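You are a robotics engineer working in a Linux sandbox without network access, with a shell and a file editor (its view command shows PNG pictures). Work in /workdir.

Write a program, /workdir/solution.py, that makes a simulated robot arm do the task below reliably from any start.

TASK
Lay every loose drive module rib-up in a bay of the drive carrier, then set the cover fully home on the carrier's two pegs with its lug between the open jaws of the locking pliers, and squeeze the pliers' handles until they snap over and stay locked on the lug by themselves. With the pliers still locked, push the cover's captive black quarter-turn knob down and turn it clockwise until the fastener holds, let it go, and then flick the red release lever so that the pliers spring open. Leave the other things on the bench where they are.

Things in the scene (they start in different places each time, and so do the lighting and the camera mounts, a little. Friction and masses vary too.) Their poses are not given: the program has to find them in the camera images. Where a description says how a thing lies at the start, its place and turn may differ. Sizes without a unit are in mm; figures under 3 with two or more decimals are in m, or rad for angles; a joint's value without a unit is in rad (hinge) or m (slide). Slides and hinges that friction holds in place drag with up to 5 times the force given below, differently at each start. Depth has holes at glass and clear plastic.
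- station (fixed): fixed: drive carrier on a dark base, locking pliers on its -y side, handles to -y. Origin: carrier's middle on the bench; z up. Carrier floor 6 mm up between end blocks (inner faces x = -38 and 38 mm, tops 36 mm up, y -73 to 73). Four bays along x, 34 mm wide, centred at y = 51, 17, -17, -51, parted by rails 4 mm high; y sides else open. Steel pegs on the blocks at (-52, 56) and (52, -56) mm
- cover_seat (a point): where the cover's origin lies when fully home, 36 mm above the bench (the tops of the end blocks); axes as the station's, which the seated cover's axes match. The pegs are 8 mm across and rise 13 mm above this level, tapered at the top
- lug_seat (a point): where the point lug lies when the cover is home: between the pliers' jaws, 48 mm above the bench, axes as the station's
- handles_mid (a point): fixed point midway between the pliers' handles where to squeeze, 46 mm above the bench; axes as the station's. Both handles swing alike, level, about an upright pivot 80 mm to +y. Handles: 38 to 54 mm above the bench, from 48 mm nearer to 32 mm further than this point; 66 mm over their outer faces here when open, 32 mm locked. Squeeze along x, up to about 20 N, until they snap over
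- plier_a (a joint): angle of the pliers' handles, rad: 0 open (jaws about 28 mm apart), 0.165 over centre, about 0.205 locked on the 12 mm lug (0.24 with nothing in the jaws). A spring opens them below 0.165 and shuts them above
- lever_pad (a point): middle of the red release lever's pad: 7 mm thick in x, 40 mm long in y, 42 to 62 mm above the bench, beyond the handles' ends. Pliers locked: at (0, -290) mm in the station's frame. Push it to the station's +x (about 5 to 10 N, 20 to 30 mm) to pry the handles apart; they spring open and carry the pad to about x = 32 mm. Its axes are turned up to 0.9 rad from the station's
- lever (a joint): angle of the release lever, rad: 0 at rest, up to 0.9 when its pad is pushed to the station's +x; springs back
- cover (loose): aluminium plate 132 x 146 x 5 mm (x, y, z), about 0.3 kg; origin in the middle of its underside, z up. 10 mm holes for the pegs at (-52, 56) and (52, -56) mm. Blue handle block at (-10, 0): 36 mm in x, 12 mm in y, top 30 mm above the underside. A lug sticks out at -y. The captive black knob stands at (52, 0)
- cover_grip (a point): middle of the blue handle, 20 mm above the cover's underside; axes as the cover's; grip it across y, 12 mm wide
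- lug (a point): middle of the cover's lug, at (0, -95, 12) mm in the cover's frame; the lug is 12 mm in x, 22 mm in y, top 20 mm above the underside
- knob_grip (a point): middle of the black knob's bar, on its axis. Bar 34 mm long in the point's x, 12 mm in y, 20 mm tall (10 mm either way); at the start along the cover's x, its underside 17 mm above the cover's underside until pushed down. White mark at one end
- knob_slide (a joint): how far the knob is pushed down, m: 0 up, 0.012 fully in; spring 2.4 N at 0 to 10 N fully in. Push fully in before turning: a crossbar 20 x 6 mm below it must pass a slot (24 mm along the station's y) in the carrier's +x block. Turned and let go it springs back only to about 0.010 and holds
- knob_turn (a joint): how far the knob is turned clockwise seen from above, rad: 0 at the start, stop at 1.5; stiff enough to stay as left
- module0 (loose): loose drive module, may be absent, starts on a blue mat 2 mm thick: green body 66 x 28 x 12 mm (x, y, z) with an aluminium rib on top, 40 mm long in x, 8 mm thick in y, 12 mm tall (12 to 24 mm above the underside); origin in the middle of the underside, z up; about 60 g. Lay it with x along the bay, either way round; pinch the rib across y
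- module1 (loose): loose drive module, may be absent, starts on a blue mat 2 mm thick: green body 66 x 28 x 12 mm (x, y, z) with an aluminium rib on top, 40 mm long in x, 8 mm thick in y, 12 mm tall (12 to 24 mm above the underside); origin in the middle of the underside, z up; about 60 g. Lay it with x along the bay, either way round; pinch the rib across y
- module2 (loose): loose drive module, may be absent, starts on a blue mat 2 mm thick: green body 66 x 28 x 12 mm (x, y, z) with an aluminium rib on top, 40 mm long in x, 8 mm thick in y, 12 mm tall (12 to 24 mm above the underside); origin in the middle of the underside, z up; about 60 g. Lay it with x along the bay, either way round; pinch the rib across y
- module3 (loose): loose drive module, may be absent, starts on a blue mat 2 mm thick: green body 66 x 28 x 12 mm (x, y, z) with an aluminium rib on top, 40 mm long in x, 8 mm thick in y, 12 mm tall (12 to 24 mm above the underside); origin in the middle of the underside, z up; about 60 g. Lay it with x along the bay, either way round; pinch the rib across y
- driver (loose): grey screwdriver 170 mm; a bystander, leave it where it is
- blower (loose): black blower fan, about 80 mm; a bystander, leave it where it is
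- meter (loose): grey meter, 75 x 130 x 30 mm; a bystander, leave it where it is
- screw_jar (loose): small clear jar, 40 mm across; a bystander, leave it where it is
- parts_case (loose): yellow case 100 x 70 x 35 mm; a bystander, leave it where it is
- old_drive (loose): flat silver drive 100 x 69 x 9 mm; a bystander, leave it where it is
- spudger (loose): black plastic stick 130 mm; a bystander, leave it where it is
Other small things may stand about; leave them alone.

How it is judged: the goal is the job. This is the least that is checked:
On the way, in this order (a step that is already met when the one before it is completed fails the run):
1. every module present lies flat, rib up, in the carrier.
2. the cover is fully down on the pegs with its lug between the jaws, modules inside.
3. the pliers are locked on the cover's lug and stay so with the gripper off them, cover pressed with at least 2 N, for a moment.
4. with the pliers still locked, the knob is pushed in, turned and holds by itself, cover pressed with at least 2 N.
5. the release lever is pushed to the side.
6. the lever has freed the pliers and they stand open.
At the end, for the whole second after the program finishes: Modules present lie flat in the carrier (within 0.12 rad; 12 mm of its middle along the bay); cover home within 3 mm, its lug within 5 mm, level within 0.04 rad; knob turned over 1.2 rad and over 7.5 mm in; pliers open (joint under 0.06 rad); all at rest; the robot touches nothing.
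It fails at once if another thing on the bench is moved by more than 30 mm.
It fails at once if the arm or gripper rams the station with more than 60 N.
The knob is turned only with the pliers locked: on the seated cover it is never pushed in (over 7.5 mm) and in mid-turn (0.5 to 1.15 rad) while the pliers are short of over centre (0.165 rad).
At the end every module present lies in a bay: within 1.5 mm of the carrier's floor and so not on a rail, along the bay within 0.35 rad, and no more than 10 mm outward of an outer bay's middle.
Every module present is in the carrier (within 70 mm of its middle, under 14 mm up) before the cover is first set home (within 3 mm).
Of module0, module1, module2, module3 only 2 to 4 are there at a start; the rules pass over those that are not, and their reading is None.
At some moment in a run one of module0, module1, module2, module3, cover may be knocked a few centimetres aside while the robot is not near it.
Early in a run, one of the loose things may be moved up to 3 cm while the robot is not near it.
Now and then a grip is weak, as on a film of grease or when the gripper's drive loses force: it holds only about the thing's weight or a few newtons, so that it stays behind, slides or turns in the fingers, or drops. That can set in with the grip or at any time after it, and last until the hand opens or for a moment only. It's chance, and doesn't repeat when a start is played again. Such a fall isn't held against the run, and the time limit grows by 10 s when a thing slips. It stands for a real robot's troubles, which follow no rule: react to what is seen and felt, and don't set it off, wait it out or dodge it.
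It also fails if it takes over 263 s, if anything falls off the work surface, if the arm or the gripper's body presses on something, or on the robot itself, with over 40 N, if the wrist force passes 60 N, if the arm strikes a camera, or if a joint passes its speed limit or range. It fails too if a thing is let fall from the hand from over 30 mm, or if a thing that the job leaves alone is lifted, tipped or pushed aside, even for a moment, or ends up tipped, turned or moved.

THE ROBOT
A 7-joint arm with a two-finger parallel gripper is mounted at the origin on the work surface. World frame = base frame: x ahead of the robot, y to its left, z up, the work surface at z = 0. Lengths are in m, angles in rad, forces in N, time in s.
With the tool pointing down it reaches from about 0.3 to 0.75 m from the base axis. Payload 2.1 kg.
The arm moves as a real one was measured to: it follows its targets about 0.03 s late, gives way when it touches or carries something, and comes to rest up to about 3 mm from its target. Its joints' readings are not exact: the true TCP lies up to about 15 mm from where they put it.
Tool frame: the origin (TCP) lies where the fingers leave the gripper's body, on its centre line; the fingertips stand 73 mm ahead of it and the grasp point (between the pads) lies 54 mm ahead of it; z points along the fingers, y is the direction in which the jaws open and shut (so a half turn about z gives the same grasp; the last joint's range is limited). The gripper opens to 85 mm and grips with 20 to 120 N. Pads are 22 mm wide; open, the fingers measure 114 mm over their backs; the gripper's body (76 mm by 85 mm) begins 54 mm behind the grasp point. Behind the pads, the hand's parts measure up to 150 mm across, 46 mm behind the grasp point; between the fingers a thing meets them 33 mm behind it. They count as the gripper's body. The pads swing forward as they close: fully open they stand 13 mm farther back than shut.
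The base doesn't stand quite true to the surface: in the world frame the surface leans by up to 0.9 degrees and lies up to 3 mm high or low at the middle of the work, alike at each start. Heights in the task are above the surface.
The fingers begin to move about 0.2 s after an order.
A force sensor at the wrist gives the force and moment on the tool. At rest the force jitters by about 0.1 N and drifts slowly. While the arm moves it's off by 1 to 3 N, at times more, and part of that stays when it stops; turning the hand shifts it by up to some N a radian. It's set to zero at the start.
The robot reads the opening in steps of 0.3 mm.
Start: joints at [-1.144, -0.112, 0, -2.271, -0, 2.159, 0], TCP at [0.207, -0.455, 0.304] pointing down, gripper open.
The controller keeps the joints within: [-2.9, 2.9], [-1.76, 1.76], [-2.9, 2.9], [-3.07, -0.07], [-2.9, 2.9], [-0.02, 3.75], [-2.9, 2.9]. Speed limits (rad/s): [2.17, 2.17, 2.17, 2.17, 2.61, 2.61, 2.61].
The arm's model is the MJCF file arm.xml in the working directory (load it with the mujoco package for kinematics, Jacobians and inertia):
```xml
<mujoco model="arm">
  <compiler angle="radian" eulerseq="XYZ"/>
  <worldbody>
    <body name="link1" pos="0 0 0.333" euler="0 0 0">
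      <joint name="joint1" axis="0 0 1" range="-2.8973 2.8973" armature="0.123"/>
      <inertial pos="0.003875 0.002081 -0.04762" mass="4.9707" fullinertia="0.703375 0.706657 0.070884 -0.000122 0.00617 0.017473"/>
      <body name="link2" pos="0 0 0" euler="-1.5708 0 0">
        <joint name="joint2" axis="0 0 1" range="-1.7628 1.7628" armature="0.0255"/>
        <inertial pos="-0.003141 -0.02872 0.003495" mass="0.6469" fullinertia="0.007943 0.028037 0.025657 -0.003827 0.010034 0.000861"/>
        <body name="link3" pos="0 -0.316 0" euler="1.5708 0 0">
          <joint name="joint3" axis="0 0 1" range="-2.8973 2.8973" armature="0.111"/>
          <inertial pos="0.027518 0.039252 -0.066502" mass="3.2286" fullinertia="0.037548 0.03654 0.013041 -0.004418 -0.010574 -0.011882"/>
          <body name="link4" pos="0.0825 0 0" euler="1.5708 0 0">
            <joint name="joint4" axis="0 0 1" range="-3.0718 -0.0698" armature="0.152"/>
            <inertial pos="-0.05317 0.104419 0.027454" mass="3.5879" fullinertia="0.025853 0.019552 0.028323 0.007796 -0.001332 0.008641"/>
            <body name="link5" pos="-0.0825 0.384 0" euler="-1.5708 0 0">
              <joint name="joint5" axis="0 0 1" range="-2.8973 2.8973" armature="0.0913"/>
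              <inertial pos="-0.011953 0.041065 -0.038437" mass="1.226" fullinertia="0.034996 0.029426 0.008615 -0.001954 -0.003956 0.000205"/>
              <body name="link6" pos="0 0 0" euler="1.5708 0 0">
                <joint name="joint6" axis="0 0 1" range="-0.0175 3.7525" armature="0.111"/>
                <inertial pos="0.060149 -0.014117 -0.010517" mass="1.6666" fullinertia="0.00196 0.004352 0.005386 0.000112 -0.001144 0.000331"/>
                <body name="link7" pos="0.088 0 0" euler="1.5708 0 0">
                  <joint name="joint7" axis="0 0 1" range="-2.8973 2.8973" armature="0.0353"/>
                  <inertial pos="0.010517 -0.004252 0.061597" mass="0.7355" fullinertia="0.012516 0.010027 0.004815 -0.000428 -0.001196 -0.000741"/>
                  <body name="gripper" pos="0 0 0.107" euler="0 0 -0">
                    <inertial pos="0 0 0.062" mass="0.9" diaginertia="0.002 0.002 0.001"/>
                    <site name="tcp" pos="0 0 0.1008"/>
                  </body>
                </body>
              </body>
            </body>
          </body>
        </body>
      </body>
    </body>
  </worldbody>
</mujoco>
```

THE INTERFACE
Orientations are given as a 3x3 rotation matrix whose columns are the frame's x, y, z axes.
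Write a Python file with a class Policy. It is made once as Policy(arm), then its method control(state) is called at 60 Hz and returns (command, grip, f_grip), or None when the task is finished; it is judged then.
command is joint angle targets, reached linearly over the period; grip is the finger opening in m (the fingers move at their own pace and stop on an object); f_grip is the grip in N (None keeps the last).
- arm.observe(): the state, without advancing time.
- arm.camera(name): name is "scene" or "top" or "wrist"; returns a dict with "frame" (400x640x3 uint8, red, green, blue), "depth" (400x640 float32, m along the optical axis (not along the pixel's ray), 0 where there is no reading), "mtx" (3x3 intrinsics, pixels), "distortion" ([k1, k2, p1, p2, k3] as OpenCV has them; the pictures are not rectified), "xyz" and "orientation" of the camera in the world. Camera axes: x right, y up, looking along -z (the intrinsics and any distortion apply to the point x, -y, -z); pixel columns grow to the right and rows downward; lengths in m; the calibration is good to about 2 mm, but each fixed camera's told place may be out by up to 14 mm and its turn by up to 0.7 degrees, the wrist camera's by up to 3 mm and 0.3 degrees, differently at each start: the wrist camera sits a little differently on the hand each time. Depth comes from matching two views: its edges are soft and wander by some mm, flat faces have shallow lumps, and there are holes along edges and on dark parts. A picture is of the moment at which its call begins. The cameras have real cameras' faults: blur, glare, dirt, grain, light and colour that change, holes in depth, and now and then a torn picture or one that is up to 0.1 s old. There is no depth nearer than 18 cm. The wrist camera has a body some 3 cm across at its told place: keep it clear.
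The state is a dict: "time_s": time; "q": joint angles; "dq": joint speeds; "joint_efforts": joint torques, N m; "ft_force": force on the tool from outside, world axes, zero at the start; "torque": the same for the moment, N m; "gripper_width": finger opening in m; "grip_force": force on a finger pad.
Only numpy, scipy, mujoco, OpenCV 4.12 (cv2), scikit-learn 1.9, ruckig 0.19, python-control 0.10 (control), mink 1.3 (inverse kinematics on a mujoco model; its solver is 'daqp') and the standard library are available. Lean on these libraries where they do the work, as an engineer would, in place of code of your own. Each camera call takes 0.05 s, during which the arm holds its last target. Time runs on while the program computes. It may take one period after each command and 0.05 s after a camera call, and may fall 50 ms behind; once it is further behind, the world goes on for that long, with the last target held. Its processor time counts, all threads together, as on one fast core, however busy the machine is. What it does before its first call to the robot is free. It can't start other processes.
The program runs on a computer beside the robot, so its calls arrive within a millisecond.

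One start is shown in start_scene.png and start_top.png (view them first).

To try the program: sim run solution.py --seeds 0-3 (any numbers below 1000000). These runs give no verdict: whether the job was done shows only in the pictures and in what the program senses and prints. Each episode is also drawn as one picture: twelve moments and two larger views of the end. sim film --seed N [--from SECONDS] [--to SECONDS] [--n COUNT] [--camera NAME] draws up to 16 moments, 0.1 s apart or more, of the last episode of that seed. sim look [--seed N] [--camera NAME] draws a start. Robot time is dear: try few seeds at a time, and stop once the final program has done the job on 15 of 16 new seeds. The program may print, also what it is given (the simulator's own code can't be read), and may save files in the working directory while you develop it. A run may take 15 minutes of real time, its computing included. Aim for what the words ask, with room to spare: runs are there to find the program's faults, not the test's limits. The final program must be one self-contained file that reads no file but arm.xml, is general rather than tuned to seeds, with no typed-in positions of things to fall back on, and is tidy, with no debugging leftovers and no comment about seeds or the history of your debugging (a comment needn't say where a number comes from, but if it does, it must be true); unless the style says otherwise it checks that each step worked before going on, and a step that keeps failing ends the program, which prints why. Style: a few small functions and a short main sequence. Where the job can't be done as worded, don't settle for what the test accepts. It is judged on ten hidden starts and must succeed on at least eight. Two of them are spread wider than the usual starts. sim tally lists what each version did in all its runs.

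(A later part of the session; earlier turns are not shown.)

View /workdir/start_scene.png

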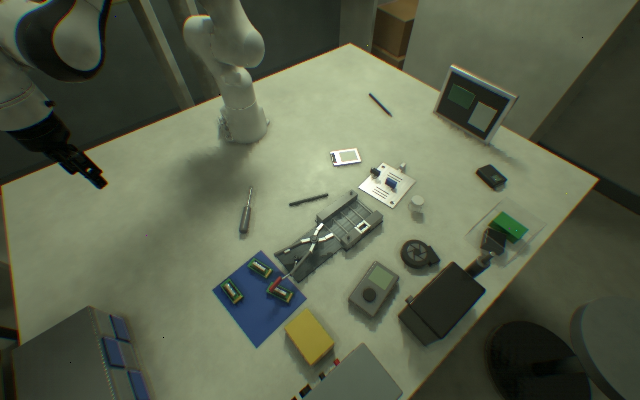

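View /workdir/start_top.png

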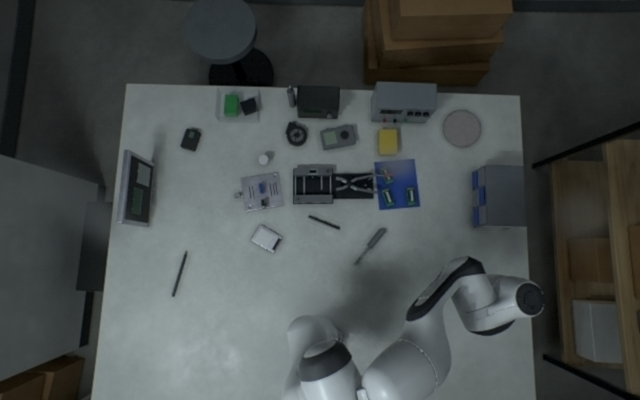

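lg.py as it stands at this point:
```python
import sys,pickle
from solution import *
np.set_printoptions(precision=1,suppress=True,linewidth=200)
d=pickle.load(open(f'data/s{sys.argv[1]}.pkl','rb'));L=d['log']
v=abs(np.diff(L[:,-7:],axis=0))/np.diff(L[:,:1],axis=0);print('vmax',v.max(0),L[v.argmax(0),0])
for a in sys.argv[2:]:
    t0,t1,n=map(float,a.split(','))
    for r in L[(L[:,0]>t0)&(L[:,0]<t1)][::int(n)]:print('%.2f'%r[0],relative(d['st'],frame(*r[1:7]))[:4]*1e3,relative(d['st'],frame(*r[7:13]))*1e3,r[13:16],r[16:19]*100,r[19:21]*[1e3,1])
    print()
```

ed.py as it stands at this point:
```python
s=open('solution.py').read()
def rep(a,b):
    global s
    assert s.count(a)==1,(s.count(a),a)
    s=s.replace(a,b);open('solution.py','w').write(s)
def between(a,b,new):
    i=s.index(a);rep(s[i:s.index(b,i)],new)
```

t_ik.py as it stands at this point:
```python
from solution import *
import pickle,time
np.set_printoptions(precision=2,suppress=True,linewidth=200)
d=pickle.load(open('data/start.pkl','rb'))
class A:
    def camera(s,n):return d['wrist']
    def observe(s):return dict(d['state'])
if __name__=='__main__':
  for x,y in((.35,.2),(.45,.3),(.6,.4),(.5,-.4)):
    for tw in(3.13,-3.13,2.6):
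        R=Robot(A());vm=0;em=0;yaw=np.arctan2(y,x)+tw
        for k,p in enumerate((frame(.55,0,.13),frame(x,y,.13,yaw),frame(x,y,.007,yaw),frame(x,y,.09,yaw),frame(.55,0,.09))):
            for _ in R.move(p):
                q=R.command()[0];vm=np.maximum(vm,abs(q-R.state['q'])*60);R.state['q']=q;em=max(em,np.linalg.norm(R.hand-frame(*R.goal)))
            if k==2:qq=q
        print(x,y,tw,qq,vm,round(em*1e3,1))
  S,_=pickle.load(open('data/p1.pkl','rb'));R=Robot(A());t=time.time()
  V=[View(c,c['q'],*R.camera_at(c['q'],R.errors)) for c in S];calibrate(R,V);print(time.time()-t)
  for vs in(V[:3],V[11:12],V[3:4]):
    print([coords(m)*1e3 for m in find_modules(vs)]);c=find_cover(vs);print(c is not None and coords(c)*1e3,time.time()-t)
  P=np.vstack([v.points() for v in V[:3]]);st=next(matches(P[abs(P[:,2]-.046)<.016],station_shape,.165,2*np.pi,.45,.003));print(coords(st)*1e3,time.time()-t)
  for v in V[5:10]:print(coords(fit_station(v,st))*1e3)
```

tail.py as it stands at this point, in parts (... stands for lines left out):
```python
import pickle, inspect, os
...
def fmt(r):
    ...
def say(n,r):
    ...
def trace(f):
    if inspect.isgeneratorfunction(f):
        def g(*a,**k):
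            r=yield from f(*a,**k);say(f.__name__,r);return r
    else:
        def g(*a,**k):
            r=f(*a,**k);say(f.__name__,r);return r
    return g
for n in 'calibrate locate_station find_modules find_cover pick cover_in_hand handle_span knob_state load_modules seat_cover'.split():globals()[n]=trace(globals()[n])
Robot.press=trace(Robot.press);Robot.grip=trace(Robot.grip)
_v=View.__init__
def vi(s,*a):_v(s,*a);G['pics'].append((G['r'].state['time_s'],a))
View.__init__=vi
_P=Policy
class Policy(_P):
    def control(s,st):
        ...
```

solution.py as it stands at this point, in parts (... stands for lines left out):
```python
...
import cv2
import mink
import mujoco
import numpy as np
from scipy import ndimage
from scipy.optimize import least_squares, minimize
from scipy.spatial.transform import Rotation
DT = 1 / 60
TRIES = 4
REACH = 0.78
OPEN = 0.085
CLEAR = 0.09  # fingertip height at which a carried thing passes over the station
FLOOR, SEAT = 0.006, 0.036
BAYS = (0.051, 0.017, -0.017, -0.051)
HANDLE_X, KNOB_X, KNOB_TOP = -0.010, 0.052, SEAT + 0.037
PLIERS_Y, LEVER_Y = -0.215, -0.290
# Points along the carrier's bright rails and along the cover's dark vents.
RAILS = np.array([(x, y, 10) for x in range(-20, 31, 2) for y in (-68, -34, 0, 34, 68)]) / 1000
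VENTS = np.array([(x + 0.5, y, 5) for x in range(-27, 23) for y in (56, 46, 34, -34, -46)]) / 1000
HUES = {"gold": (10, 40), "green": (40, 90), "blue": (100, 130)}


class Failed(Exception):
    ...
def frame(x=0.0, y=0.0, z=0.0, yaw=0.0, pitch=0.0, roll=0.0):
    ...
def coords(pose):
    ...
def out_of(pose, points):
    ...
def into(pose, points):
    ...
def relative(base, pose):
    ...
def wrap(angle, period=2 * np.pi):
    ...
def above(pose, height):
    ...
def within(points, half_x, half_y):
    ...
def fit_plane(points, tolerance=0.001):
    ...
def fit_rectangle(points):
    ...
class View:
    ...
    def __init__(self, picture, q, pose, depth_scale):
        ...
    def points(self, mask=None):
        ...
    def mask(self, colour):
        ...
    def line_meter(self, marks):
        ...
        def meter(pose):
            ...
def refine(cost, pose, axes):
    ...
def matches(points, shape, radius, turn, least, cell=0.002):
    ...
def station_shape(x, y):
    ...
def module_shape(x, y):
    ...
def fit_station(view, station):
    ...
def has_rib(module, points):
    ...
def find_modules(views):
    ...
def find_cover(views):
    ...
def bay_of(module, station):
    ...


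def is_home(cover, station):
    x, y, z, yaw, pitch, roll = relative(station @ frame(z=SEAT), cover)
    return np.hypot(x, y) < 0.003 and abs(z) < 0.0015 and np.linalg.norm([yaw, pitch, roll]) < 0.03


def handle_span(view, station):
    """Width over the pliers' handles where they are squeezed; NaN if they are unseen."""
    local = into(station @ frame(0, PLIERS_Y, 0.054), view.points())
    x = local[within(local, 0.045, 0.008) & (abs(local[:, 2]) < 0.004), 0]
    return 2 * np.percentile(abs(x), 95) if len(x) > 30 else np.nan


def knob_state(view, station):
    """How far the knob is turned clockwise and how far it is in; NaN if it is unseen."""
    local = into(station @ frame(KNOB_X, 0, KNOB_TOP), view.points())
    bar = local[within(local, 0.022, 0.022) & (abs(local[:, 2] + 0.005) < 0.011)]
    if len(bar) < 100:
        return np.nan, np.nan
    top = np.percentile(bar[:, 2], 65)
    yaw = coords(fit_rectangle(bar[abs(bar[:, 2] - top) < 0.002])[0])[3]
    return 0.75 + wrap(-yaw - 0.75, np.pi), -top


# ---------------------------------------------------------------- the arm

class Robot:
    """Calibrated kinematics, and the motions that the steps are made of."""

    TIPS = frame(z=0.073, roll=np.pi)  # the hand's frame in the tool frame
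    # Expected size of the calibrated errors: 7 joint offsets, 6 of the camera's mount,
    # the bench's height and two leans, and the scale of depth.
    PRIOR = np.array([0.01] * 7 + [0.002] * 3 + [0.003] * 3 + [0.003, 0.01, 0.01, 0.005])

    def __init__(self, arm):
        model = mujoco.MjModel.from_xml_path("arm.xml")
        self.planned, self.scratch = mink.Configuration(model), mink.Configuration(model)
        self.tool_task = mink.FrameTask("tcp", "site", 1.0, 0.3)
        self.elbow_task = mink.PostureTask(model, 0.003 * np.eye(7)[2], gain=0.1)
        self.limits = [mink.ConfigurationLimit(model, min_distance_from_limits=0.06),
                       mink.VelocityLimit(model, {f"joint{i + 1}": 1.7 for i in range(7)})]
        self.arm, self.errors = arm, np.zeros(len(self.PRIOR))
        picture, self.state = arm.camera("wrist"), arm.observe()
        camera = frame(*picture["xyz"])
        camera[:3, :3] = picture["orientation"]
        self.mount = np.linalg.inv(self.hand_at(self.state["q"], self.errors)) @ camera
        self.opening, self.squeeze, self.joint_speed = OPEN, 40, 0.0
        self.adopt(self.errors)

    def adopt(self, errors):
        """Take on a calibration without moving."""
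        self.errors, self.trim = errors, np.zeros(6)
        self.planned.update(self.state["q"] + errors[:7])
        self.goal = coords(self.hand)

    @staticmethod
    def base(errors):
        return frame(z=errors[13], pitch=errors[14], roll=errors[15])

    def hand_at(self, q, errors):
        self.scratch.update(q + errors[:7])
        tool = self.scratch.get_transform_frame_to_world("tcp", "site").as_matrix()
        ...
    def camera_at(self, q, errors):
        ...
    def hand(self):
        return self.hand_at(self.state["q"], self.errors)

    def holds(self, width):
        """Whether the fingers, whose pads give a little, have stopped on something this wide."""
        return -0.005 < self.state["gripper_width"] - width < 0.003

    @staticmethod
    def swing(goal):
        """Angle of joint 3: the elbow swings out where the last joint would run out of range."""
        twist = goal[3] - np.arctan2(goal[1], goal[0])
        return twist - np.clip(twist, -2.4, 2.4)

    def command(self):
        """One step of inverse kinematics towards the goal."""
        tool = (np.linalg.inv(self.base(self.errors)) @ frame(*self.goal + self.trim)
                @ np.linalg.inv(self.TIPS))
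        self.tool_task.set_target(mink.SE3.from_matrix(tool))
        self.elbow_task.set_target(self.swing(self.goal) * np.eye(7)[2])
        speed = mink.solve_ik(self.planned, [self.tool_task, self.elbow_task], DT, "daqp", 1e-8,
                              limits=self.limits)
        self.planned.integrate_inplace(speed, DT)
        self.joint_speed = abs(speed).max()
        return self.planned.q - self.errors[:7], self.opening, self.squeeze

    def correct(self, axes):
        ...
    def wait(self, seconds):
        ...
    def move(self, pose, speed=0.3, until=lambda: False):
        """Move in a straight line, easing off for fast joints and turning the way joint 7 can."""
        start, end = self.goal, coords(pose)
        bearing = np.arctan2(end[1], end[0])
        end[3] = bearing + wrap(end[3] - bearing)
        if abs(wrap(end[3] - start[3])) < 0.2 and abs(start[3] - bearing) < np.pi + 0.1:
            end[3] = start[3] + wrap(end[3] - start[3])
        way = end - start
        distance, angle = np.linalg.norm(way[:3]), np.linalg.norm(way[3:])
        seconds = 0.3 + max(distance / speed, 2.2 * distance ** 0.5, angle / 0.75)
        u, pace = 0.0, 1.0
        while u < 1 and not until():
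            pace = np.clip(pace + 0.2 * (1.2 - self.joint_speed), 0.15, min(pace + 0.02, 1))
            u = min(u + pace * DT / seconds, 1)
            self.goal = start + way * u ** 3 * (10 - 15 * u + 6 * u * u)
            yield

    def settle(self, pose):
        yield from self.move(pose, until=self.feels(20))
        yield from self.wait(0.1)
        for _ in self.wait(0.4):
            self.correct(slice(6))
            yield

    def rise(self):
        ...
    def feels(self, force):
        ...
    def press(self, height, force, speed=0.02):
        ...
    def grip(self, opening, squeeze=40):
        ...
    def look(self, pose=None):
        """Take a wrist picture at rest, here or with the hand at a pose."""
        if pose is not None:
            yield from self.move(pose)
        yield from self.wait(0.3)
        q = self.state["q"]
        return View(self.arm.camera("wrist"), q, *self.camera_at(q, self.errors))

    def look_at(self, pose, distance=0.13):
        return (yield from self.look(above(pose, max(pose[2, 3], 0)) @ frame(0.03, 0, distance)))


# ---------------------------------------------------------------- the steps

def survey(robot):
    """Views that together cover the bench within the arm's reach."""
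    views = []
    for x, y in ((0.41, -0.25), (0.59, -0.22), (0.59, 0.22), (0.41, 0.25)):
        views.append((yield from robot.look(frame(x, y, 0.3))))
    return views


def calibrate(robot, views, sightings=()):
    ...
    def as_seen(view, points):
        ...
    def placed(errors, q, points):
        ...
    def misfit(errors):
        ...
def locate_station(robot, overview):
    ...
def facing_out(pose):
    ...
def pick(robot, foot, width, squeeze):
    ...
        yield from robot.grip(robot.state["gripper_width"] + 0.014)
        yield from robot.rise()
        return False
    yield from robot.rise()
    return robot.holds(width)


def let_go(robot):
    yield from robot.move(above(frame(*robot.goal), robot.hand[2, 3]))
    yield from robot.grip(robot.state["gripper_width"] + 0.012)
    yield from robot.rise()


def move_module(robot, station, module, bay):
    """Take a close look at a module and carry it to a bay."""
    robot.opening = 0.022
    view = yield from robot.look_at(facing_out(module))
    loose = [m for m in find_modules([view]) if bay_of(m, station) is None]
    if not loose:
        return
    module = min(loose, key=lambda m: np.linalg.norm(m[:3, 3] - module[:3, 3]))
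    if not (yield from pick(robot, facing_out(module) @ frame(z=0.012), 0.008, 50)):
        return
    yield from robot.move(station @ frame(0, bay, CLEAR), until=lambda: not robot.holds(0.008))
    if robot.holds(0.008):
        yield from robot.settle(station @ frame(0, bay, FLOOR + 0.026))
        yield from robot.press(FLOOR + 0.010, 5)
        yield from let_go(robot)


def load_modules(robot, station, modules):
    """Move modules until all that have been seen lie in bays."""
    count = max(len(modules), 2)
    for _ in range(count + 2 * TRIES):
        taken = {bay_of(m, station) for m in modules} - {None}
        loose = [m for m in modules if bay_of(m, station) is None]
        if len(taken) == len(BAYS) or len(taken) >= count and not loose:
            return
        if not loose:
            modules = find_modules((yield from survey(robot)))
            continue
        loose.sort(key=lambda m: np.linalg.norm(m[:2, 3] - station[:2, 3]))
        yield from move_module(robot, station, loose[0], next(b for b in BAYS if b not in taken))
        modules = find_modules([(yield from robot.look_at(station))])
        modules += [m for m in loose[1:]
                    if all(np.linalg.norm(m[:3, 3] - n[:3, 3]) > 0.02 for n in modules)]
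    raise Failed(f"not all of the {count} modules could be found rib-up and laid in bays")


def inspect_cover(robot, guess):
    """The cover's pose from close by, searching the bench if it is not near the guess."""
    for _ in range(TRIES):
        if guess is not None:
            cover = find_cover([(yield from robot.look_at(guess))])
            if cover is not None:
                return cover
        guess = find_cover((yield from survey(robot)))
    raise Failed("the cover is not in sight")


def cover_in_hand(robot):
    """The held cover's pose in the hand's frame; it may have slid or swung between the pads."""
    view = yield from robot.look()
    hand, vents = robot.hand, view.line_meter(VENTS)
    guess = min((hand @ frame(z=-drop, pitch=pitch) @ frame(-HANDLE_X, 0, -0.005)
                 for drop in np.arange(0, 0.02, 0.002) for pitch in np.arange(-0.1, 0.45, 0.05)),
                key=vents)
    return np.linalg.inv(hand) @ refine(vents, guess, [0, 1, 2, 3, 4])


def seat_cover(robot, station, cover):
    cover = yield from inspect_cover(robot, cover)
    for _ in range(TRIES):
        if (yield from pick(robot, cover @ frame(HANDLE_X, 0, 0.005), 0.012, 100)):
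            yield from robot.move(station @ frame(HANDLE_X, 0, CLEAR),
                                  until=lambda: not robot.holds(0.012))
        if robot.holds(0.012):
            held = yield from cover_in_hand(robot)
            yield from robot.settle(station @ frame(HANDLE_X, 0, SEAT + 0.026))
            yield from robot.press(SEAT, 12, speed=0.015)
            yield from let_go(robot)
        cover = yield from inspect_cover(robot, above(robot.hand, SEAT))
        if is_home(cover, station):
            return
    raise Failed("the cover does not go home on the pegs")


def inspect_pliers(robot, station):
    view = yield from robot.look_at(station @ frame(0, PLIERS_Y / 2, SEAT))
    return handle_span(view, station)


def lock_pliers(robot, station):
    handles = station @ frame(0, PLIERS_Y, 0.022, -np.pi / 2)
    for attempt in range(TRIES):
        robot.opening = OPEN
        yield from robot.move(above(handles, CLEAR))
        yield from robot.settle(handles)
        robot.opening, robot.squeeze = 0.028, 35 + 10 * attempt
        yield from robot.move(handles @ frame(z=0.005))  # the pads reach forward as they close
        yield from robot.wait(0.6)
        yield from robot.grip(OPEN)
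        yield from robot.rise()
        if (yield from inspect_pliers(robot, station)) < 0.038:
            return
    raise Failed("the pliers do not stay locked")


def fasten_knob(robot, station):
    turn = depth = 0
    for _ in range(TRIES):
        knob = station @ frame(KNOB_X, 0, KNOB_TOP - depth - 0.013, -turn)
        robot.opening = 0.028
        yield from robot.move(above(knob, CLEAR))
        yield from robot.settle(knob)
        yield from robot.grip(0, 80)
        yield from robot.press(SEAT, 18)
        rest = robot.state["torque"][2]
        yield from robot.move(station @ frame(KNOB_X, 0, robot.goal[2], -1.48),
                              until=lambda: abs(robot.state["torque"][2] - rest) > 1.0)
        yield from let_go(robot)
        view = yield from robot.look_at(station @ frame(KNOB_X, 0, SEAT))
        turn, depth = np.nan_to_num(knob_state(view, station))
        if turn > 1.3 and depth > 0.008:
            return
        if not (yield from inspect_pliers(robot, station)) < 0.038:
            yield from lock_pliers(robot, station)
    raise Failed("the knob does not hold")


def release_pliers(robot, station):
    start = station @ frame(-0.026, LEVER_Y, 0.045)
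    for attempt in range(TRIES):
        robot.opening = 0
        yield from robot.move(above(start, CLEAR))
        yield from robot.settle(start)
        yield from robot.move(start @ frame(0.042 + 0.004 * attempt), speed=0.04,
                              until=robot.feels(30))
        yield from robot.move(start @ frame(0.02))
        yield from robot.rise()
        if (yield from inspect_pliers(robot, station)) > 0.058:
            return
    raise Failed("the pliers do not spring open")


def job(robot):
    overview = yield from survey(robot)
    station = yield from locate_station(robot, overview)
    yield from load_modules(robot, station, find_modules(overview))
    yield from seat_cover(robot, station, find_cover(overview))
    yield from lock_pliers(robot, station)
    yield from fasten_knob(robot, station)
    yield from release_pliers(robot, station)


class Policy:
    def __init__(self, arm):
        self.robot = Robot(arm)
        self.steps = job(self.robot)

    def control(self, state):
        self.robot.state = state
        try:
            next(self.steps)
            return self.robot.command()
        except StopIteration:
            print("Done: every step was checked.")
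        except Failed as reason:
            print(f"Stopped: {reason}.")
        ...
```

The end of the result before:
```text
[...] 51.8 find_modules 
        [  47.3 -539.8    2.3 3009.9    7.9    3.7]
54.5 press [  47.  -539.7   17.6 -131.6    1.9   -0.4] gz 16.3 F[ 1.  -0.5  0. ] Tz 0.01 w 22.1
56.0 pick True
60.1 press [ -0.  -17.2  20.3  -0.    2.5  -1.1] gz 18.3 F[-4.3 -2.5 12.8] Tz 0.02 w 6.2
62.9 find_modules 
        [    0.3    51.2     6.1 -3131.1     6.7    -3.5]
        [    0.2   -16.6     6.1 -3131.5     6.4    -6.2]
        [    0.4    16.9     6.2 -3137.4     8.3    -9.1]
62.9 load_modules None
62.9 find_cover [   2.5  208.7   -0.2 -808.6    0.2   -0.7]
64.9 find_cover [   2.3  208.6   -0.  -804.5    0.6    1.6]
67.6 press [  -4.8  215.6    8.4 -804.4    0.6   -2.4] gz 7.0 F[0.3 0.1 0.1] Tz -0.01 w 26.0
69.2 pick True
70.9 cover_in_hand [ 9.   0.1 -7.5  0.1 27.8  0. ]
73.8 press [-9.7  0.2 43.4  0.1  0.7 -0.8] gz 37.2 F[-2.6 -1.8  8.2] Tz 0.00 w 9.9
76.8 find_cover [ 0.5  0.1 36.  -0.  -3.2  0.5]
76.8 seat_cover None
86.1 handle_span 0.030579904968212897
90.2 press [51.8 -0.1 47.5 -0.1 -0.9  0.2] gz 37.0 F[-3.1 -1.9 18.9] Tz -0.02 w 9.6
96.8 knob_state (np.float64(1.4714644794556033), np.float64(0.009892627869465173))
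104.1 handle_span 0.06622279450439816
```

```bash
cd /workdir; cat > sl.py <<'E'
import sys,pickle,numpy as np
for s in sys.argv[1:]:
    d=pickle.load(open(f'data/s{s}.pkl','rb'));L=d['log']
    for l in open(f'data/s{s}.txt'):
        if ' pick ' in l:
            t=float(l.split()[0]);M=L[(L[:,0]>t-1.15)&(L[:,0]<t+4.2)][::16]
            print(s,l.strip(),' '.join(f'{r[19]*1e3:.1f}/{r[20]:.0f}' for r in M))
E
python sl.py 1 2 3 4; python lg.py 2 86.4,87.8,4; python lg.py 3 69.3,70.6,4 75.1,76.4,4
```

```text
1 29.3 pick True 6.2/53 7.4/23 7.4/23 7.4/23 7.4/23 7.4/23 7.4/23 7.4/23 7.4/23 7.4/23 7.4/23 7.4/23 7.4/23 7.4/23 7.4/23 7.4/23 7.4/23 7.4/23 7.4/23 7.4/23
1 42.6 pick True 6.2/52 6.2/53 6.2/52 6.2/52 6.2/52 6.2/52 6.2/52 6.2/52 6.2/52 6.2/52 6.2/52 6.2/52 6.2/52 6.2/52 6.2/52 6.2/52 6.2/52 6.2/52 6.2/52 6.2/53 6.2/52
1 55.7 pick True 6.2/52 6.2/52 6.2/52 6.2/52 6.2/52 6.2/52 6.2/52 6.2/52 6.2/52 6.2/52 6.2/52 6.2/52 6.2/52 6.2/52 6.2/52 6.2/52 6.2/52 6.2/52 6.2/52 6.2/55 6.2/52
1 68.6 pick True 9.9/99 9.9/99 9.9/98 9.9/98 9.9/98 9.9/98 9.9/98 9.9/98 9.9/98 9.9/98 9.9/98 9.9/98 9.9/98 9.9/98 9.9/98 9.9/98 9.9/98 9.9/98 9.9/98 9.9/98
2 29.0 pick True 6.5/41 6.2/53 6.2/53 6.2/53 6.2/53 6.2/53 6.2/53 6.2/53 6.2/53 6.2/53 6.2/53 6.2/53 6.2/53 6.2/53 6.2/53 6.2/53 6.2/53 6.2/53 6.2/53 6.2/53 6.2/53
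2 42.8 pick True 7.4/22 7.6/14 7.6/14 7.6/14 7.6/14 7.6/14 7.6/14 7.6/14 7.6/14 7.6/14 7.6/14 7.6/14 7.6/14 7.6/14 7.6/14 7.6/14 7.6/14 7.6/14 7.6/14 7.6/14 7.6/15
2 56.5 pick True 6.2/52 6.2/52 6.2/52 6.2/52 6.2/52 6.2/52 6.2/52 6.2/52 6.2/52 6.2/52 6.2/52 6.2/52 6.2/52 6.2/52 6.2/52 6.2/52 6.2/52 6.2/52 6.2/52 6.2/52 6.2/53
2 70.3 pick True 6.2/52 6.2/53 6.5/27 5.7/53 5.7/53 5.7/53 5.7/53 5.7/53 5.7/53 5.7/53 5.7/53 5.7/53 5.7/53 5.7/53 5.7/53 5.7/53 5.7/53 5.7/53 5.7/53 5.7/53 5.7/53
2 87.7 pick False 9.9/99 11.9/7 11.9/5 0.0/0 0.0/0 0.0/0 0.0/0 0.0/0 0.0/0 0.0/0 8.5/0 26.0/0 26.0/0 26.0/0 26.0/0 26.0/0 26.0/0 26.0/0 26.0/0 26.0/0
2 93.4 pick True 9.9/99 9.9/99 9.9/98 9.9/98 9.9/98 9.9/98 9.9/98 9.9/98 9.9/98 9.9/98 9.9/98 9.9/98 9.9/98 9.9/98 9.9/98 9.9/98 9.9/98 9.9/98 9.9/98 9.9/98 9.9/98
3 28.7 pick True 6.5/41 6.2/53 6.2/53 6.2/53 6.2/53 6.2/53 6.2/53 6.2/53 6.2/53 6.2/53 6.2/53 6.2/53 6.2/53 6.2/53 6.2/53 6.2/53 6.2/53 6.2/53 6.2/53 6.2/53 6.2/53
3 41.9 pick True 6.2/52 6.2/52 6.2/52 6.2/52 6.2/52 6.2/52 6.2/52 6.2/52 6.2/52 6.2/52 6.2/52 6.2/52 6.2/52 6.2/52 6.2/52 6.2/52 6.2/52 6.2/52 6.2/52 6.2/52 6.2/53
3 55.3 pick True 6.2/53 6.2/53 6.2/53 6.2/53 6.2/53 6.2/53 6.2/53 6.2/53 6.2/53 6.2/53 6.2/53 6.2/53 6.2/53 6.2/53 6.2/53 6.2/53 6.2/53 6.2/53 6.2/53 6.2/53 6.2/53
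3 70.6 pick False 9.9/99 11.6/17 11.6/11 0.0/0 0.0/0 0.0/0 0.0/0 0.0/0 0.0/0 0.0/0 10.8/0 26.0/0 26.0/0 26.0/0 26.0/0 26.0/0 26.0/0 26.0/0 26.0/0 26.0/0
3 76.4 pick False 11.3/28 11.6/22 11.6/10 0.0/0 0.0/0 0.0/0 0.0/0 0.0/0 0.0/0 0.0/0 18.4/0 26.0/0 26.0/0 26.0/0 26.0/0 26.0/0 26.0/0 26.0/0 26.0/0 26.0/0
3 82.0 pick True 9.9/99 9.9/99 9.9/98 9.9/98 9.9/98 9.9/98 9.9/98 9.9/98 9.9/98 9.9/98 9.9/98 9.9/98 9.9/98 9.9/98 9.9/98 9.9/98 9.9/98 9.9/98 9.9/98 9.9/98
4 28.8 pick True 6.2/53 6.2/53 6.2/53 6.2/53 6.2/53 6.2/53 6.2/53 6.2/53 6.2/53 6.2/53 6.2/53 6.2/53 6.2/53 6.2/53 6.2/53 6.2/53 6.2/53 6.2/53 6.2/53 6.2/53 6.2/53
4 42.3 pick True 6.2/52 6.2/52 6.2/52 6.2/52 6.2/52 6.2/52 6.2/52 6.2/52 6.2/52 6.2/52 6.2/52 6.2/52 6.2/52 6.2/52 6.2/52 6.2/52 6.2/52 6.2/52 6.2/52 6.2/52 6.2/53
4 56.0 pick True 6.2/53 6.2/53 6.2/53 6.2/53 6.2/53 6.2/53 6.2/53 6.2/53 6.2/53 6.2/53 6.2/53 6.2/53 6.2/53 6.2/53 6.2/53 6.2/53 6.2/53 6.2/53 6.2/53 6.2/53 6.2/53
4 69.2 pick True 9.9/99 9.9/99 9.9/98 9.9/98 9.9/98 9.9/98 9.9/98 9.9/98 9.9/98 9.9/98 9.9/98 9.9/98 9.9/98 9.9/98 9.9/98 9.9/98 9.9/98 9.9/98 9.9/98 9.9/98
vmax [1.7 0.7 1.8 1.  1.2 0.8 1.4] [81.8  6.6 81.8 71.1 11.1 11.  18.3]
86.42 [ -115.6   257.1     7.7 -2438. ] [ -114.7   257.6     8.3 -2438.3     1.3     0.3] [ 0.  -0.4 -1.4] [ -1.9 -13.7  -0.9] [ 9.9 98.3]
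86.48 [ -115.6   257.1     7.7 -2438. ] [ -114.8   257.6     8.1 -2438.3     1.      0.2] [-0.6 -0.7  1.3] [-11.7   1.8  -0.7] [ 9.9 98.7]
86.55 [ -115.6   257.1     7.7 -2438. ] [ -114.8   257.6     8.1 -2438.3     1.      0.2] [-0.6 -0.7  0.8] [-8.3 -1.1 -0.3] [ 9.9 98.7]
86.62 [ -115.6   257.1     7.7 -2438. ] [ -114.8   257.6     8.1 -2438.3     0.9     0.1] [-0.4 -0.5 -1.6] [ -2.7 -14.3   0.6] [11.3 41. ]
86.68 [ -115.6   257.1     7.7 -2438. ] [ -114.9   257.6     7.9 -2438.3     0.7     0. ] [-0.2 -0.6 -0.8] [ -5.8 -12.9   0.4] [11.9  8.9]
86.75 [ -115.6   257.1     7.7 -2438. ] [ -114.9   257.6     7.9 -2438.3     0.7     0. ] [-0.5 -0.3 -0.7] [ -0.1 -10.9   0.9] [11.9  7.2]
86.82 [ -115.6   257.1     7.8 -2438. ] [ -114.9   257.6     7.9 -2438.3     0.7     0. ] [-0.3 -0.3 -0.6] [ -1.1 -11.9  -0.6] [11.9  7. ]
86.88 [ -115.6   257.1     9.  -2438. ] [ -114.9   257.6     7.9 -2438.4     0.7     0. ] [-0.3 -0.3 -0.7] [ -0.1 -12.6   0.5] [11.9  7. ]
86.95 [ -115.6   257.1    12.3 -2438. ] [ -114.7   257.7     8.4 -2438.4     1.4     0.2] [-1.1  0.4 -1.8] [11.6  6.2  1. ] [11.9  7. ]
87.02 [ -115.6   257.1    17.9 -2438. ] [ -113.9   258.4    11.  -2440.3     4.4    -0.6] [-1.2  0.7 -2.6] [ 7.8 -2.2  2.7] [11.9  6.3]
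87.08 [ -115.6   257.1    25.8 -2438. ] [ -112.9   259.     16.9 -2440.7     6.8    -1.8] [-0.8  0.3 -2.2] [12.  -4.7  0.6] [11.9  5.1]
87.15 [ -115.6   257.1    35.5 -2438. ] [ -112.4   258.9    26.1 -2440.7     7.5    -0.9] [-0.9  0.5 -1.5] [ 8.6 -4.6  0.7] [11.9  3.5]
87.22 [ -115.6   257.1    46.3 -2438. ] [ -112.3   258.9    37.7 -2440.5     8.1     1.5] [-0.2  0.9 -0.4] [ -4.1 -12.7   1.6] [6.5 0. ]
87.28 [ -115.6   257.1    57.3 -2438. ] [ -112.3   258.9    50.2 -2440.5     8.5     3.9] [-0.2  0.9  0. ] [ -3.5 -13.7   1.2] [0. 0.]
87.35 [ -115.6   257.1    67.6 -2438. ] [ -112.5   258.8    62.  -2440.5     8.5     4.8] [-0.5  0.2 -0.1] [-2.6 -9.7  1.5] [0. 0.]
87.42 [ -115.6   257.1    76.4 -2438. ] [ -112.8   258.6    72.2 -2440.5     8.      4.9] [-0.9 -0.6  0.4] [ -3.5 -10.3   1.9] [0. 0.]
87.48 [ -115.6   257.1    83.1 -2438. ] [ -113.    258.4    80.5 -2440.4     7.3     4.7] [-0.7  0.2  1. ] [ -2.2 -10.3   1.8] [0. 0.]
87.55 [ -115.6   257.1    87.4 -2438. ] [ -113.1   258.2    86.4 -2440.4     6.7     4.5] [-0.4 -0.6  0.9] [ -4.3 -11.1   0.9] [0. 0.]
87.62 [ -115.6   257.1    89.5 -2438. ] [ -113.4   258.     89.9 -2440.3     6.      4.2] [-0.5 -0.5  0.9] [ -4.5 -11.8   0.8] [0. 0.]
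87.68 [ -115.6   257.1    90.  -2438. ] [ -113.6   257.9    91.  -2440.2     5.4     3.6] [-0.7 -0.4  0.4] [ -2.8 -10.9   2.5] [0. 0.]
87.75 [ -115.7   257.1    90.1 -2438. ] [ -113.9   257.8    90.8 -2440.1     4.6     3.4] [-0.7 -0.1 -0.2] [ -4.2 -11.9   1.1] [0. 0.]

vmax [1.1 0.7 0.9 0.9 1.2 0.7 1.3] [83.   6.6 83.   6.6 11.3 11.1 18.3]
69.32 [ -148.    322.1     6.9 -2103.5] [ -147.4   322.8     7.7 -2103.2     0.8    -0.3] [ 0.3 -0.  -1. ] [ 0.1 -8.1 -2. ] [ 9.9 98.7]
69.38 [ -148.    322.1     6.9 -2103.5] [ -147.4   322.8     7.7 -2103.2     0.8    -0.3] [ 0.  -0.3  0.4] [-6.2 -2.4  1.5] [ 9.9 98.6]
69.45 [ -148.    322.1     6.9 -2103.5] [ -147.4   322.8     7.7 -2103.2     0.8    -0.3] [ 0.  -0.2  0.3] [-5.2 -5.2  0.6] [ 9.9 98.6]
69.52 [ -148.    322.1     6.9 -2103.5] [ -147.5   322.7     7.5 -2103.2     0.5    -0.3] [-0.4 -0.   1.6] [5.  6.9 0.1] [11.6 23.4]
69.58 [ -148.    322.1     6.9 -2103.5] [ -147.5   322.7     7.5 -2103.2     0.5    -0.3] [ 0.3  0.  -1.1] [  1.7 -11.7  -0.3] [11.6 17.3]
69.65 [ -148.    322.1     6.9 -2103.5] [ -147.5   322.7     7.5 -2103.2     0.5    -0.3] [ 0.2  0.  -1.1] [  4.6 -11.9  -0.9] [11.6 16.9]
69.72 [ -148.    322.1     7.4 -2103.5] [ -147.5   322.7     7.5 -2103.2     0.5    -0.3] [ 0.3  0.  -1.2] [  2.5 -12.   -0.8] [11.6 16.8]
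69.78 [ -148.    322.1     9.6 -2103.5] [ -147.5   322.7     7.5 -2103.2     0.5    -0.3] [ 0.6 -0.3 -1.8] [ -2.7 -14.4   1.4] [11.6 16.8]
69.85 [ -148.    322.1    14.  -2103.5] [ -147.2   323.1     8.5 -2103.2     2.1    -0.4] [-0.1 -0.9 -2.8] [-12.5  -3.1  -0.5] [11.6 16.3]
69.92 [ -148.    322.1    20.8 -2103.5] [ -146.6   324.     12.4 -2101.1     5.      0. ] [ 0.2  0.3 -3.3] [-5.3 -6.7 -0.9] [11.6 14.4]
69.98 [ -148.    322.1    29.8 -2103.5] [ -146.2   324.7    20.1 -2100.8     6.4     0.3] [ 0.3  0.7 -3.1] [ -4.4 -12.1  -1.5] [11.6 11.1]
70.05 [ -148.    322.1    40.1 -2103.5] [ -146.    325.     31.3 -2100.8     7.1     0.1] [ 1.  -0.2 -1. ] [ -8.9 -19.6   0. ] [11.   9.2]
70.12 [ -148.    322.1    51.2 -2103.5] [ -146.2   325.3    44.1 -2100.7     7.9    -1.1] [1.1 0.2 0.2] [-3.4 -9.7 -0.3] [0.8 0. ]
70.18 [ -148.    322.1    62.  -2103.5] [ -146.5   325.3    56.6 -2100.7     8.1    -2.5] [ 0.3  0.1 -0. ] [-4.  -8.8 -1.5] [0. 0.]
70.25 [ -148.    322.1    71.8 -2103.5] [ -146.7   324.9    67.7 -2100.8     7.7    -2.8] [ 1.2 -0.1  1. ] [-6.7 -9.6 -1. ] [0. 0.]
70.32 [ -148.    322.1    79.7 -2103.5] [ -146.7   324.5    76.8 -2100.9     7.1    -2.7] [ 0.7 -0.4  0.9] [ -5.8 -10.8  -0.6] [0. 0.]
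70.38 [ -148.    322.1    85.4 -2103.5] [ -146.8   324.3    83.9 -2101.      6.6    -2.5] [ 0.5 -0.5  0.3] [-5.7 -9.9  0.9] [0. 0.]
70.45 [ -148.    322.1    88.6 -2103.5] [ -147.1   324.1    88.8 -2101.      6.1    -2.5] [0.1 0.  0.9] [-5.4 -8.7  0.2] [0. 0.]
70.52 [ -148.    322.1    89.9 -2103.5] [ -147.3   324.     91.2 -2101.      5.6    -2.3] [ 0.2 -0.5  0.7] [-4.3 -8.3 -0.9] [0. 0.]
70.58 [ -148.    322.1    90.  -2103.5] [ -147.4   323.8    91.5 -2101.1     5.     -2. ] [ 0.1 -0.1 -0.2] [-6.2 -6.9  1.2] [0. 0.]

75.12 [ -147.7   322.3     7.  -2102. ] [ -147.1   323.      7.5 -2101.7    -0.7    -1.1] [ 0.1 -0.3  0.4] [-7.3 -7.8 -0. ] [ 9.9 98.7]
75.18 [ -147.7   322.3     7.  -2102. ] [ -147.1   323.      7.5 -2101.8    -0.7    -1.1] [ 0.1 -0.2  0.3] [-7.3 -7.   0.9] [ 9.9 98.7]
75.25 [ -147.7   322.3     7.  -2102. ] [ -147.2   322.9     7.4 -2101.8    -0.9    -1. ] [ 0.1 -0.3 -2.1] [ -4.  -13.3   2.3] [11.3 37.1]
75.32 [ -147.7   322.3     7.  -2102. ] [ -147.2   322.9     7.3 -2101.7    -1.1    -1. ] [ 0.3 -0.  -1.3] [  2.2 -12.1   0.5] [11.6 22.5]
75.38 [ -147.7   322.3     7.  -2102. ] [ -147.2   322.9     7.3 -2101.7    -1.1    -1. ] [ 0.3 -0.1 -1.2] [ -0.8 -15.9   0.5] [11.6 21.7]
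75.45 [ -147.7   322.3     7.1 -2102. ] [ -147.2   322.9     7.3 -2101.7    -1.1    -1. ] [ 0.4 -0.  -1.3] [  1.1 -14.4   1.5] [11.6 21.6]
75.52 [ -147.7   322.3     8.3 -2102. ] [ -147.2   322.9     7.3 -2101.7    -1.1    -1. ] [ 0.3 -0.1 -1.3] [  1.  -15.5   1.1] [11.6 21.6]
75.58 [ -147.7   322.3    11.6 -2102. ] [ -147.1   323.      7.6 -2101.7    -0.7    -1. ] [ 0.3 -0.8 -2.8] [-12.5 -12.    0.4] [11.6 21.5]
75.65 [ -147.7   322.3    17.2 -2102. ] [ -146.6   323.7     9.6 -2100.9     1.9    -0.9] [ 0.3 -0.7 -3.7] [-8.6 -8.6 -1.7] [11.6 20.1]
75.72 [ -147.7   322.3    25.1 -2102. ] [ -146.1   324.5    15.3 -2099.2     4.1    -0.4] [ 0.1 -0.1 -3. ] [ -6.9 -12.7  -0.4] [11.6 16.7]
75.78 [ -147.7   322.3    34.9 -2102. ] [ -145.8   325.     25.  -2099.3     5.     -0.4] [ 0.2  0.2 -2.8] [ -6.3 -17.    0.4] [11.6 11.5]
75.85 [ -147.7   322.3    45.7 -2102. ] [ -145.8   325.3    37.3 -2099.3     5.9    -1.1] [ 0.  -0.  -1.6] [ -2.2 -11.    0.2] [5.7 0. ]
75.92 [ -147.7   322.3    56.7 -2102. ] [ -146.1   325.6    50.4 -2099.2     6.6    -2.8] [0.  0.1 0.8] [-2.  -9.8 -1.5] [0. 0.]
75.98 [ -147.7   322.3    67.1 -2102. ] [ -146.4   325.3    62.4 -2099.3     6.4    -3.7] [-0.5 -0.2  0.8] [ -5.1 -10.    0. ] [0. 0.]
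76.05 [ -147.7   322.3    76.  -2102. ] [ -146.4   324.9    72.4 -2099.4     5.8    -3.7] [ 0.4 -0.1  1.2] [-5.8 -9.6  0.5] [0. 0.]
76.12 [ -147.7   322.3    82.9 -2102. ] [ -146.5   324.6    80.5 -2099.5     5.3    -3.4] [ 0.7 -0.2  0.8] [-5.6 -9.8  0.4] [0. 0.]
76.18 [ -147.7   322.3    87.3 -2102. ] [ -146.7   324.4    86.4 -2099.5     4.8    -3.3] [ 0.2 -0.6  1.3] [-5.3 -8.5 -0.5] [0. 0.]
76.25 [ -147.7   322.3    89.5 -2102. ] [ -147.    324.2    90.1 -2099.5     4.3    -3.3] [ 0.7 -0.4  0.8] [ -4.6 -10.7   0.1] [0. 0.]
76.32 [ -147.7   322.3    90.  -2102. ] [ -147.1   324.1    91.3 -2099.6     3.7    -3.1] [ 0.4 -0.4  0.7] [-4.7 -8.2  0.5] [0. 0.]
76.38 [ -147.7   322.3    90.  -2102. ] [ -147.2   323.8    91.  -2099.6     3.     -2.9] [ 0.3 -0.3 -0.2] [-5.4 -8.9 -0.7] [0. 0.]
```

```bash
cd /workdir; python - <<'E'
from ed import *
between("    @staticmethod\n    def swing","    def command",'''    def grips_firmly(self):
        return self.state["grip_force"] > 0.7 * self.squeeze

''')
rep("self.swing(self.goal) *","self.elbow *")
rep("self.opening, self.squeeze, self.joint_speed = OPEN, 40, 0.0","self.opening, self.squeeze = OPEN, 40\n        self.elbow = self.joint_speed = 0.0")
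between("        way = end - start","    def settle",'''        # The elbow (joint 3) swings out where joint 7 would run out of range.
        twist, elbow = end[3] - bearing, self.elbow
        way, swing = end - start, twist - np.clip(twist, -2.4, 2.4) - elbow
        distance, angle = np.linalg.norm(way[:3]), np.linalg.norm(way[3:])
        seconds = 0.3 + max(distance / speed, 2.2 * distance ** 0.5, angle / 0.75)
        for u in np.linspace(0, 1, round(seconds / DT)):
            if until():
                return False
            share = u ** 3 * (10 - 15 * u + 6 * u * u)
            self.goal, self.elbow = start + share * way, elbow + share * swing
            yield
        return True

''')
rep('"""Move in a straight line, easing off for fast joints and turning the way joint 7 can."""','"""Move in a straight line, turning the way joint 7 can; tell whether it got there."""')
rep("        self.joint_speed = abs(speed).max()\n","")
between("    def rise","    def feels",'''    def rise(self, until=lambda: False):
        pose = above(frame(*self.goal), max(CLEAR, self.goal[2] + 0.04))
        return (yield from self.move(pose, until=until))

''')
between("    def look_at","# ---------------------------------------------------------------- the steps",'''    def look_at(self, pose):
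        return (yield from self.look(above(pose, pose[2, 3]) @ frame(0.03, 0, 0.13)))


''')
rep("((0.41, -0.25), (0.59, -0.22), (0.59, 0.22), (0.41, 0.25))","((0.41, -0.28), (0.58, -0.26), (0.58, 0.23), (0.41, 0.25))")
between("def pick(","def inspect_cover",'''def let_go(robot):
    """Stop pressing, open the fingers a little and rise."""
    yield from robot.move(frame(*robot.goal[:2], robot.hand[2, 3], *robot.goal[3:]))
    yield from robot.grip(robot.state["gripper_width"] + 0.012)
    yield from robot.rise()


def pick(robot, foot, width, squeeze):
    """Pinch a bar just above its foot and lift it. If the grip gives way, put it back."""
    robot.opening, height = width + 0.014, foot[2, 3] + 0.002
    yield from robot.move(frame(z=max(CLEAR - height, 0.04)) @ foot)
    yield from robot.settle(frame(z=0.028) @ foot)
    yield from robot.press(height, 6, speed=0.03)
    yield from robot.grip(0, squeeze)
    if robot.holds(width) and (yield from robot.rise(until=lambda: not robot.grips_firmly())):
        return True
    if not robot.holds(0):
        yield from robot.press(height, 6, speed=0.03)
    yield from let_go(robot)
    return False


def place(robot, foot, width, force):
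    """Carry the pinched bar to where its foot belongs and set it down, unless it is lost."""
    yield from robot.move(above(foot, robot.goal[2]), until=lambda: robot.holds(0))
    if robot.holds(0):
        return False
    yield from robot.settle(foot @ frame(z=0.035))
    yield from robot.press(foot[2, 3] - 0.005, force)
    yield from let_go(robot)
    return True


def gap(a, b):
    return np.linalg.norm(a[:2, 3] - b[:2, 3])


def load_module(robot, station, guess, bay):
    """Take a close look at a loose module and move it to a bay; tell whether it got there."""
    for _ in range(TRIES):
        view = yield from robot.look_at(facing_out(guess))
        loose = [m for m in find_modules([view]) if bay_of(m, station) is None]
        if not loose:
            return False
        module = min(loose, key=lambda m: gap(m, guess))
        if ((yield from pick(robot, facing_out(module) @ frame(z=0.012), 0.008, 50))
                and (yield from place(robot, station @ frame(0, bay, FLOOR + 0.012), 5))):
            return True
        guess = above(robot.hand, module[2, 3])
    return False


def load_modules(robot, station, overview):
    """Fill bays until a search of the bench finds nothing loose; return that search's views."""
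    loose, taken = find_modules(overview), set()
    count = np.clip(len(loose), 2, len(BAYS))
    for _ in range(count + TRIES):
        if loose:
            loose.sort(key=lambda m: gap(m, station))
            yield from load_module(robot, station, loose.pop(0), max(set(BAYS) - taken))
        carrier = yield from robot.look_at(station)
        near = [m for m in find_modules([carrier]) if gap(m, station) < 0.1]
        taken = {bay_of(m, station) for m in near} - {None}
        loose += [m for m in near if bay_of(m, station) is None]
        if len(taken) == len(BAYS):
            return overview
        if not loose:
            overview = yield from survey(robot)
            loose = [m for m in find_modules([carrier] + overview) if bay_of(m, station) is None]
            if not loose and len(taken) >= count:
                return overview
    raise Failed(f"only {len(taken)} of {count} modules could be found rib-up and laid in bays")


'''.replace("place(robot, foot, width, force)","place(robot, foot, force)"))
between("def cover_in_hand","def lock_pliers",'''def seat_cover(robot, station, guess):
    handle = frame(HANDLE_X, 0, 0.005)
    cover = yield from inspect_cover(robot, guess)
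    for _ in range(2 * TRIES):
        if ((yield from pick(robot, cover @ handle, 0.012, 100))
                and (yield from place(robot, station @ frame(z=SEAT) @ handle, 12))):
            guess = station @ frame(z=SEAT)
        else:
            guess = above(robot.hand, cover[2, 3])
        cover = yield from inspect_cover(robot, guess)
        if is_home(cover, station):
            return
    raise Failed("the cover does not go home on the pegs")


def measure(robot, reading, pose):
    """A reading of the part at a pose, shifting the camera while the part is unseen."""
    for attempt in range(TRIES):
        value = reading((yield from robot.look_at(pose @ frame(0, -0.02 * attempt, -0.02))), pose)
        if value is not None:
            return value
    raise Failed(f"no picture shows the {reading.__name__.replace('_', ' ')}")


''')
between("def handle_span","# ---------------------------------------------------------------- the arm",'''def handle_span(view, handles):
    """Width over the pliers' handles, whose tops are at this pose; None if unseen."""
    local = into(handles, view.points())
    x = local[within(local, 0.045, 0.008) & (abs(local[:, 2]) < 0.004), 0]
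    return 2 * np.percentile(abs(x), 95) if len(x) > 30 else None


def knob_state(view, knob):
    """How far the knob is turned and pushed in from its top's rest pose; None if unseen."""
    local = into(knob, view.points())
    bar = local[within(local, 0.022, 0.022) & (abs(local[:, 2] + 0.005) < 0.011)]
    if len(bar) < 100:
        return None
    top = np.percentile(bar[:, 2], 65)
    middle, length, width = fit_rectangle(bar[abs(bar[:, 2] - top) < 0.002])
    turn = 0.75 + wrap(-coords(middle)[3] - 0.75, np.pi)
    return (turn, -top) if length > 1.6 * width else None


''')
between("def lock_pliers","class Policy",'''def lock_pliers(robot, station):
    handles = station @ HANDLES
    around = handles @ frame(z=-0.032, yaw=-np.pi / 2)
    for attempt in range(TRIES):
        robot.opening = OPEN
        yield from robot.move(above(around, CLEAR))
        yield from robot.settle(around)
        robot.opening, robot.squeeze = 0.028, 35 + 10 * attempt
        yield from robot.move(around @ frame(z=0.005))  # the pads reach forward as they close
        yield from robot.wait(0.6)
        yield from robot.grip(OPEN)
        yield from robot.rise()
        if (yield from measure(robot, handle_span, handles)) < SPAN_LOCKED:
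            return
    raise Failed("the pliers do not stay locked")


def turn_knob(robot, knob, turn):
    """Turn the gripped knob to an angle, giving up if it jams."""
    rest = robot.state["torque"][2]
    yield from robot.move(above(knob, robot.goal[2]) @ frame(yaw=-turn),
                          until=lambda: abs(robot.state["torque"][2] - rest) > 1.0)


def fasten_knob(robot, station):
    knob, turn, depth = station @ KNOB, 0, 0
    for _ in range(TRIES):
        pinch = knob @ frame(z=-depth - 0.013, yaw=-turn)
        robot.opening = 0.028
        yield from robot.move(above(pinch, CLEAR))
        yield from robot.settle(pinch)
        yield from robot.grip(0, 80)
        if depth < KNOB_HELD:
            yield from turn_knob(robot, knob, 0)  # line the crossbar up with its slot
        yield from robot.press(SEAT - 0.005, 18)
        if robot.grips_firmly() and depth + pinch[2, 3] - robot.hand[2, 3] > 0.0105:
            yield from turn_knob(robot, knob, 1.48)
        yield from let_go(robot)
        turn, depth = yield from measure(robot, knob_state, knob)
        if turn > 1.35 and depth > KNOB_HELD:
            return
        if (yield from measure(robot, handle_span, station @ HANDLES)) > SPAN_LOCKED:
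            yield from lock_pliers(robot, station)
    raise Failed("the knob does not hold")


def release_pliers(robot, station):
    beside = station @ LEVER @ frame(-0.026, 0, -0.007)
    for attempt in range(TRIES):
        robot.opening = 0
        yield from robot.move(above(beside, CLEAR))
        yield from robot.settle(beside)
        yield from robot.move(beside @ frame(0.042 + 0.004 * attempt), speed=0.04,
                              until=robot.feels(30))
        yield from robot.move(beside @ frame(0.02))
        yield from robot.rise()
        if (yield from measure(robot, handle_span, station @ HANDLES)) > SPAN_OPEN:
            return
    raise Failed("the pliers do not spring open")


def job(robot):
    overview = yield from survey(robot)
    station = yield from locate_station(robot, overview)
    overview = yield from load_modules(robot, station, overview)
    yield from seat_cover(robot, station, find_cover(overview))
    yield from lock_pliers(robot, station)
    yield from fasten_knob(robot, station)
    yield from release_pliers(robot, station)


''')
rep("HANDLE_X, KNOB_X, KNOB_TOP = -0.010, 0.052, SEAT + 0.037\nPLIERS_Y, LEVER_Y = -0.215, -0.290\n",
"""HANDLE_X = -0.010  # the blue handle in the cover's frame
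# In the station's frame: the top of the knob at rest, the top of the pliers' handles
# where they are squeezed, and the locked pliers' lever pad.
KNOB, HANDLES, LEVER = (0.052, 0, SEAT + 0.037), (0, -0.215, 0.054), (0, -0.290, 0.052)
SPAN_LOCKED, SPAN_OPEN = 0.036, 0.060  # widths over the handles that tell the pliers' state
KNOB_HELD = 0.008  # a knob that stays further in than this is caught under its slot
""")
import ed
for n in('KNOB','HANDLES','LEVER'):ed.s=ed.s.replace('station @ '+n,f'station @ frame(*{n})')
rep("return that search's views","return the latest overview")
rep("move it to a bay; tell whether it got there","move it to a bay")
rep("        if not loose:\n            return False","        if not loose:\n            return")
rep("            return True\n        guess = above(robot.hand, module[2, 3])\n    return False","            return\n        guess = above(robot.hand, module[2, 3])")
E
sed -i 's/cover_in_hand/place/; s/ load_modules / /' tail.py; sed -i 's/((.35,.2),/((.38,.22),(.42,.22),/' t_ik.py; python t_ik.py | head -15
```

```text
0.38 0.22 3.13 [ 2.25 -0.87 -1.87 -2.48 -1.28  2.28 -2.29] [1.7  1.7  1.7  0.5  1.7  1.7  1.22] 111.2
0.38 0.22 -3.13 [-1.2  -0.87  1.87 -2.48  1.28  2.28  2.29] [1.66 1.7  1.7  0.5  1.7  1.7  1.64] 137.8
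0.38 0.22 2.6 [ 0.3   0.22  0.2  -2.59 -0.13  2.81 -2.5 ] [1.09 0.62 0.08 0.5  0.35 0.63 1.11] 0.1
0.42 0.22 3.13 [ 2.16 -1.41 -1.72 -2.35 -1.56  1.79 -2.25] [1.7  1.7  1.7  0.5  1.7  1.58 1.2 ] 162.5
0.42 0.22 -3.13 [-1.24 -1.18  1.79 -2.36  1.44  1.99  2.26] [1.7  1.7  1.7  0.5  1.7  1.7  1.56] 178.6
0.42 0.22 2.6 [ 0.26  0.29  0.2  -2.48 -0.15  2.76 -2.49] [1.09 0.58 0.08 0.5  0.31 0.57 1.11] 0.1
0.45 0.3 3.13 [-0.18  0.56  0.73 -2.21 -0.68  2.54 -2.67] [1.6  0.58 1.7  0.5  0.75 0.47 1.09] 0.3
0.45 0.3 -3.13 [ 1.36  0.56 -0.73 -2.21  0.68  2.54  2.67] [1.7  0.58 1.65 0.5  0.76 0.47 1.57] 6.9
0.45 0.3 2.6 [ 0.37  0.42  0.2  -2.25 -0.17  2.65 -2.48] [1.09 0.58 0.08 0.5  0.24 0.49 1.06] 0.0
0.6 0.4 3.13 [ 0.05  1.02  0.73 -1.41 -0.74  2.15 -2.76] [1.09 0.58 0.26 0.5  0.33 0.27 1.01] 0.0
0.6 0.4 -3.13 [ 1.12  1.02 -0.73 -1.41  0.74  2.15  2.76] [1.09 0.58 0.37 0.5  0.36 0.27 1.46] 0.1
0.6 0.4 2.6 [ 0.43  0.86  0.2  -1.45 -0.2   2.29 -2.49] [1.09 0.58 0.08 0.5  0.11 0.36 1.04] 0.0
0.5 -0.4 3.13 [-1.34  0.81  0.73 -1.81 -0.73  2.33 -2.69] [1.09 0.58 0.5  0.5  0.52 0.27 1.56] 0.1
0.5 -0.4 -3.13 [-0.01  0.81 -0.73 -1.81  0.73  2.33  2.69] [1.09 0.58 0.31 0.5  0.52 0.27 1.01] 0.0
0.5 -0.4 2.6 [-0.87  0.64  0.2  -1.85 -0.19  2.47 -2.48] [1.09 0.58 0.13 0.5  0.16 0.4  1.69] 0.1
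```

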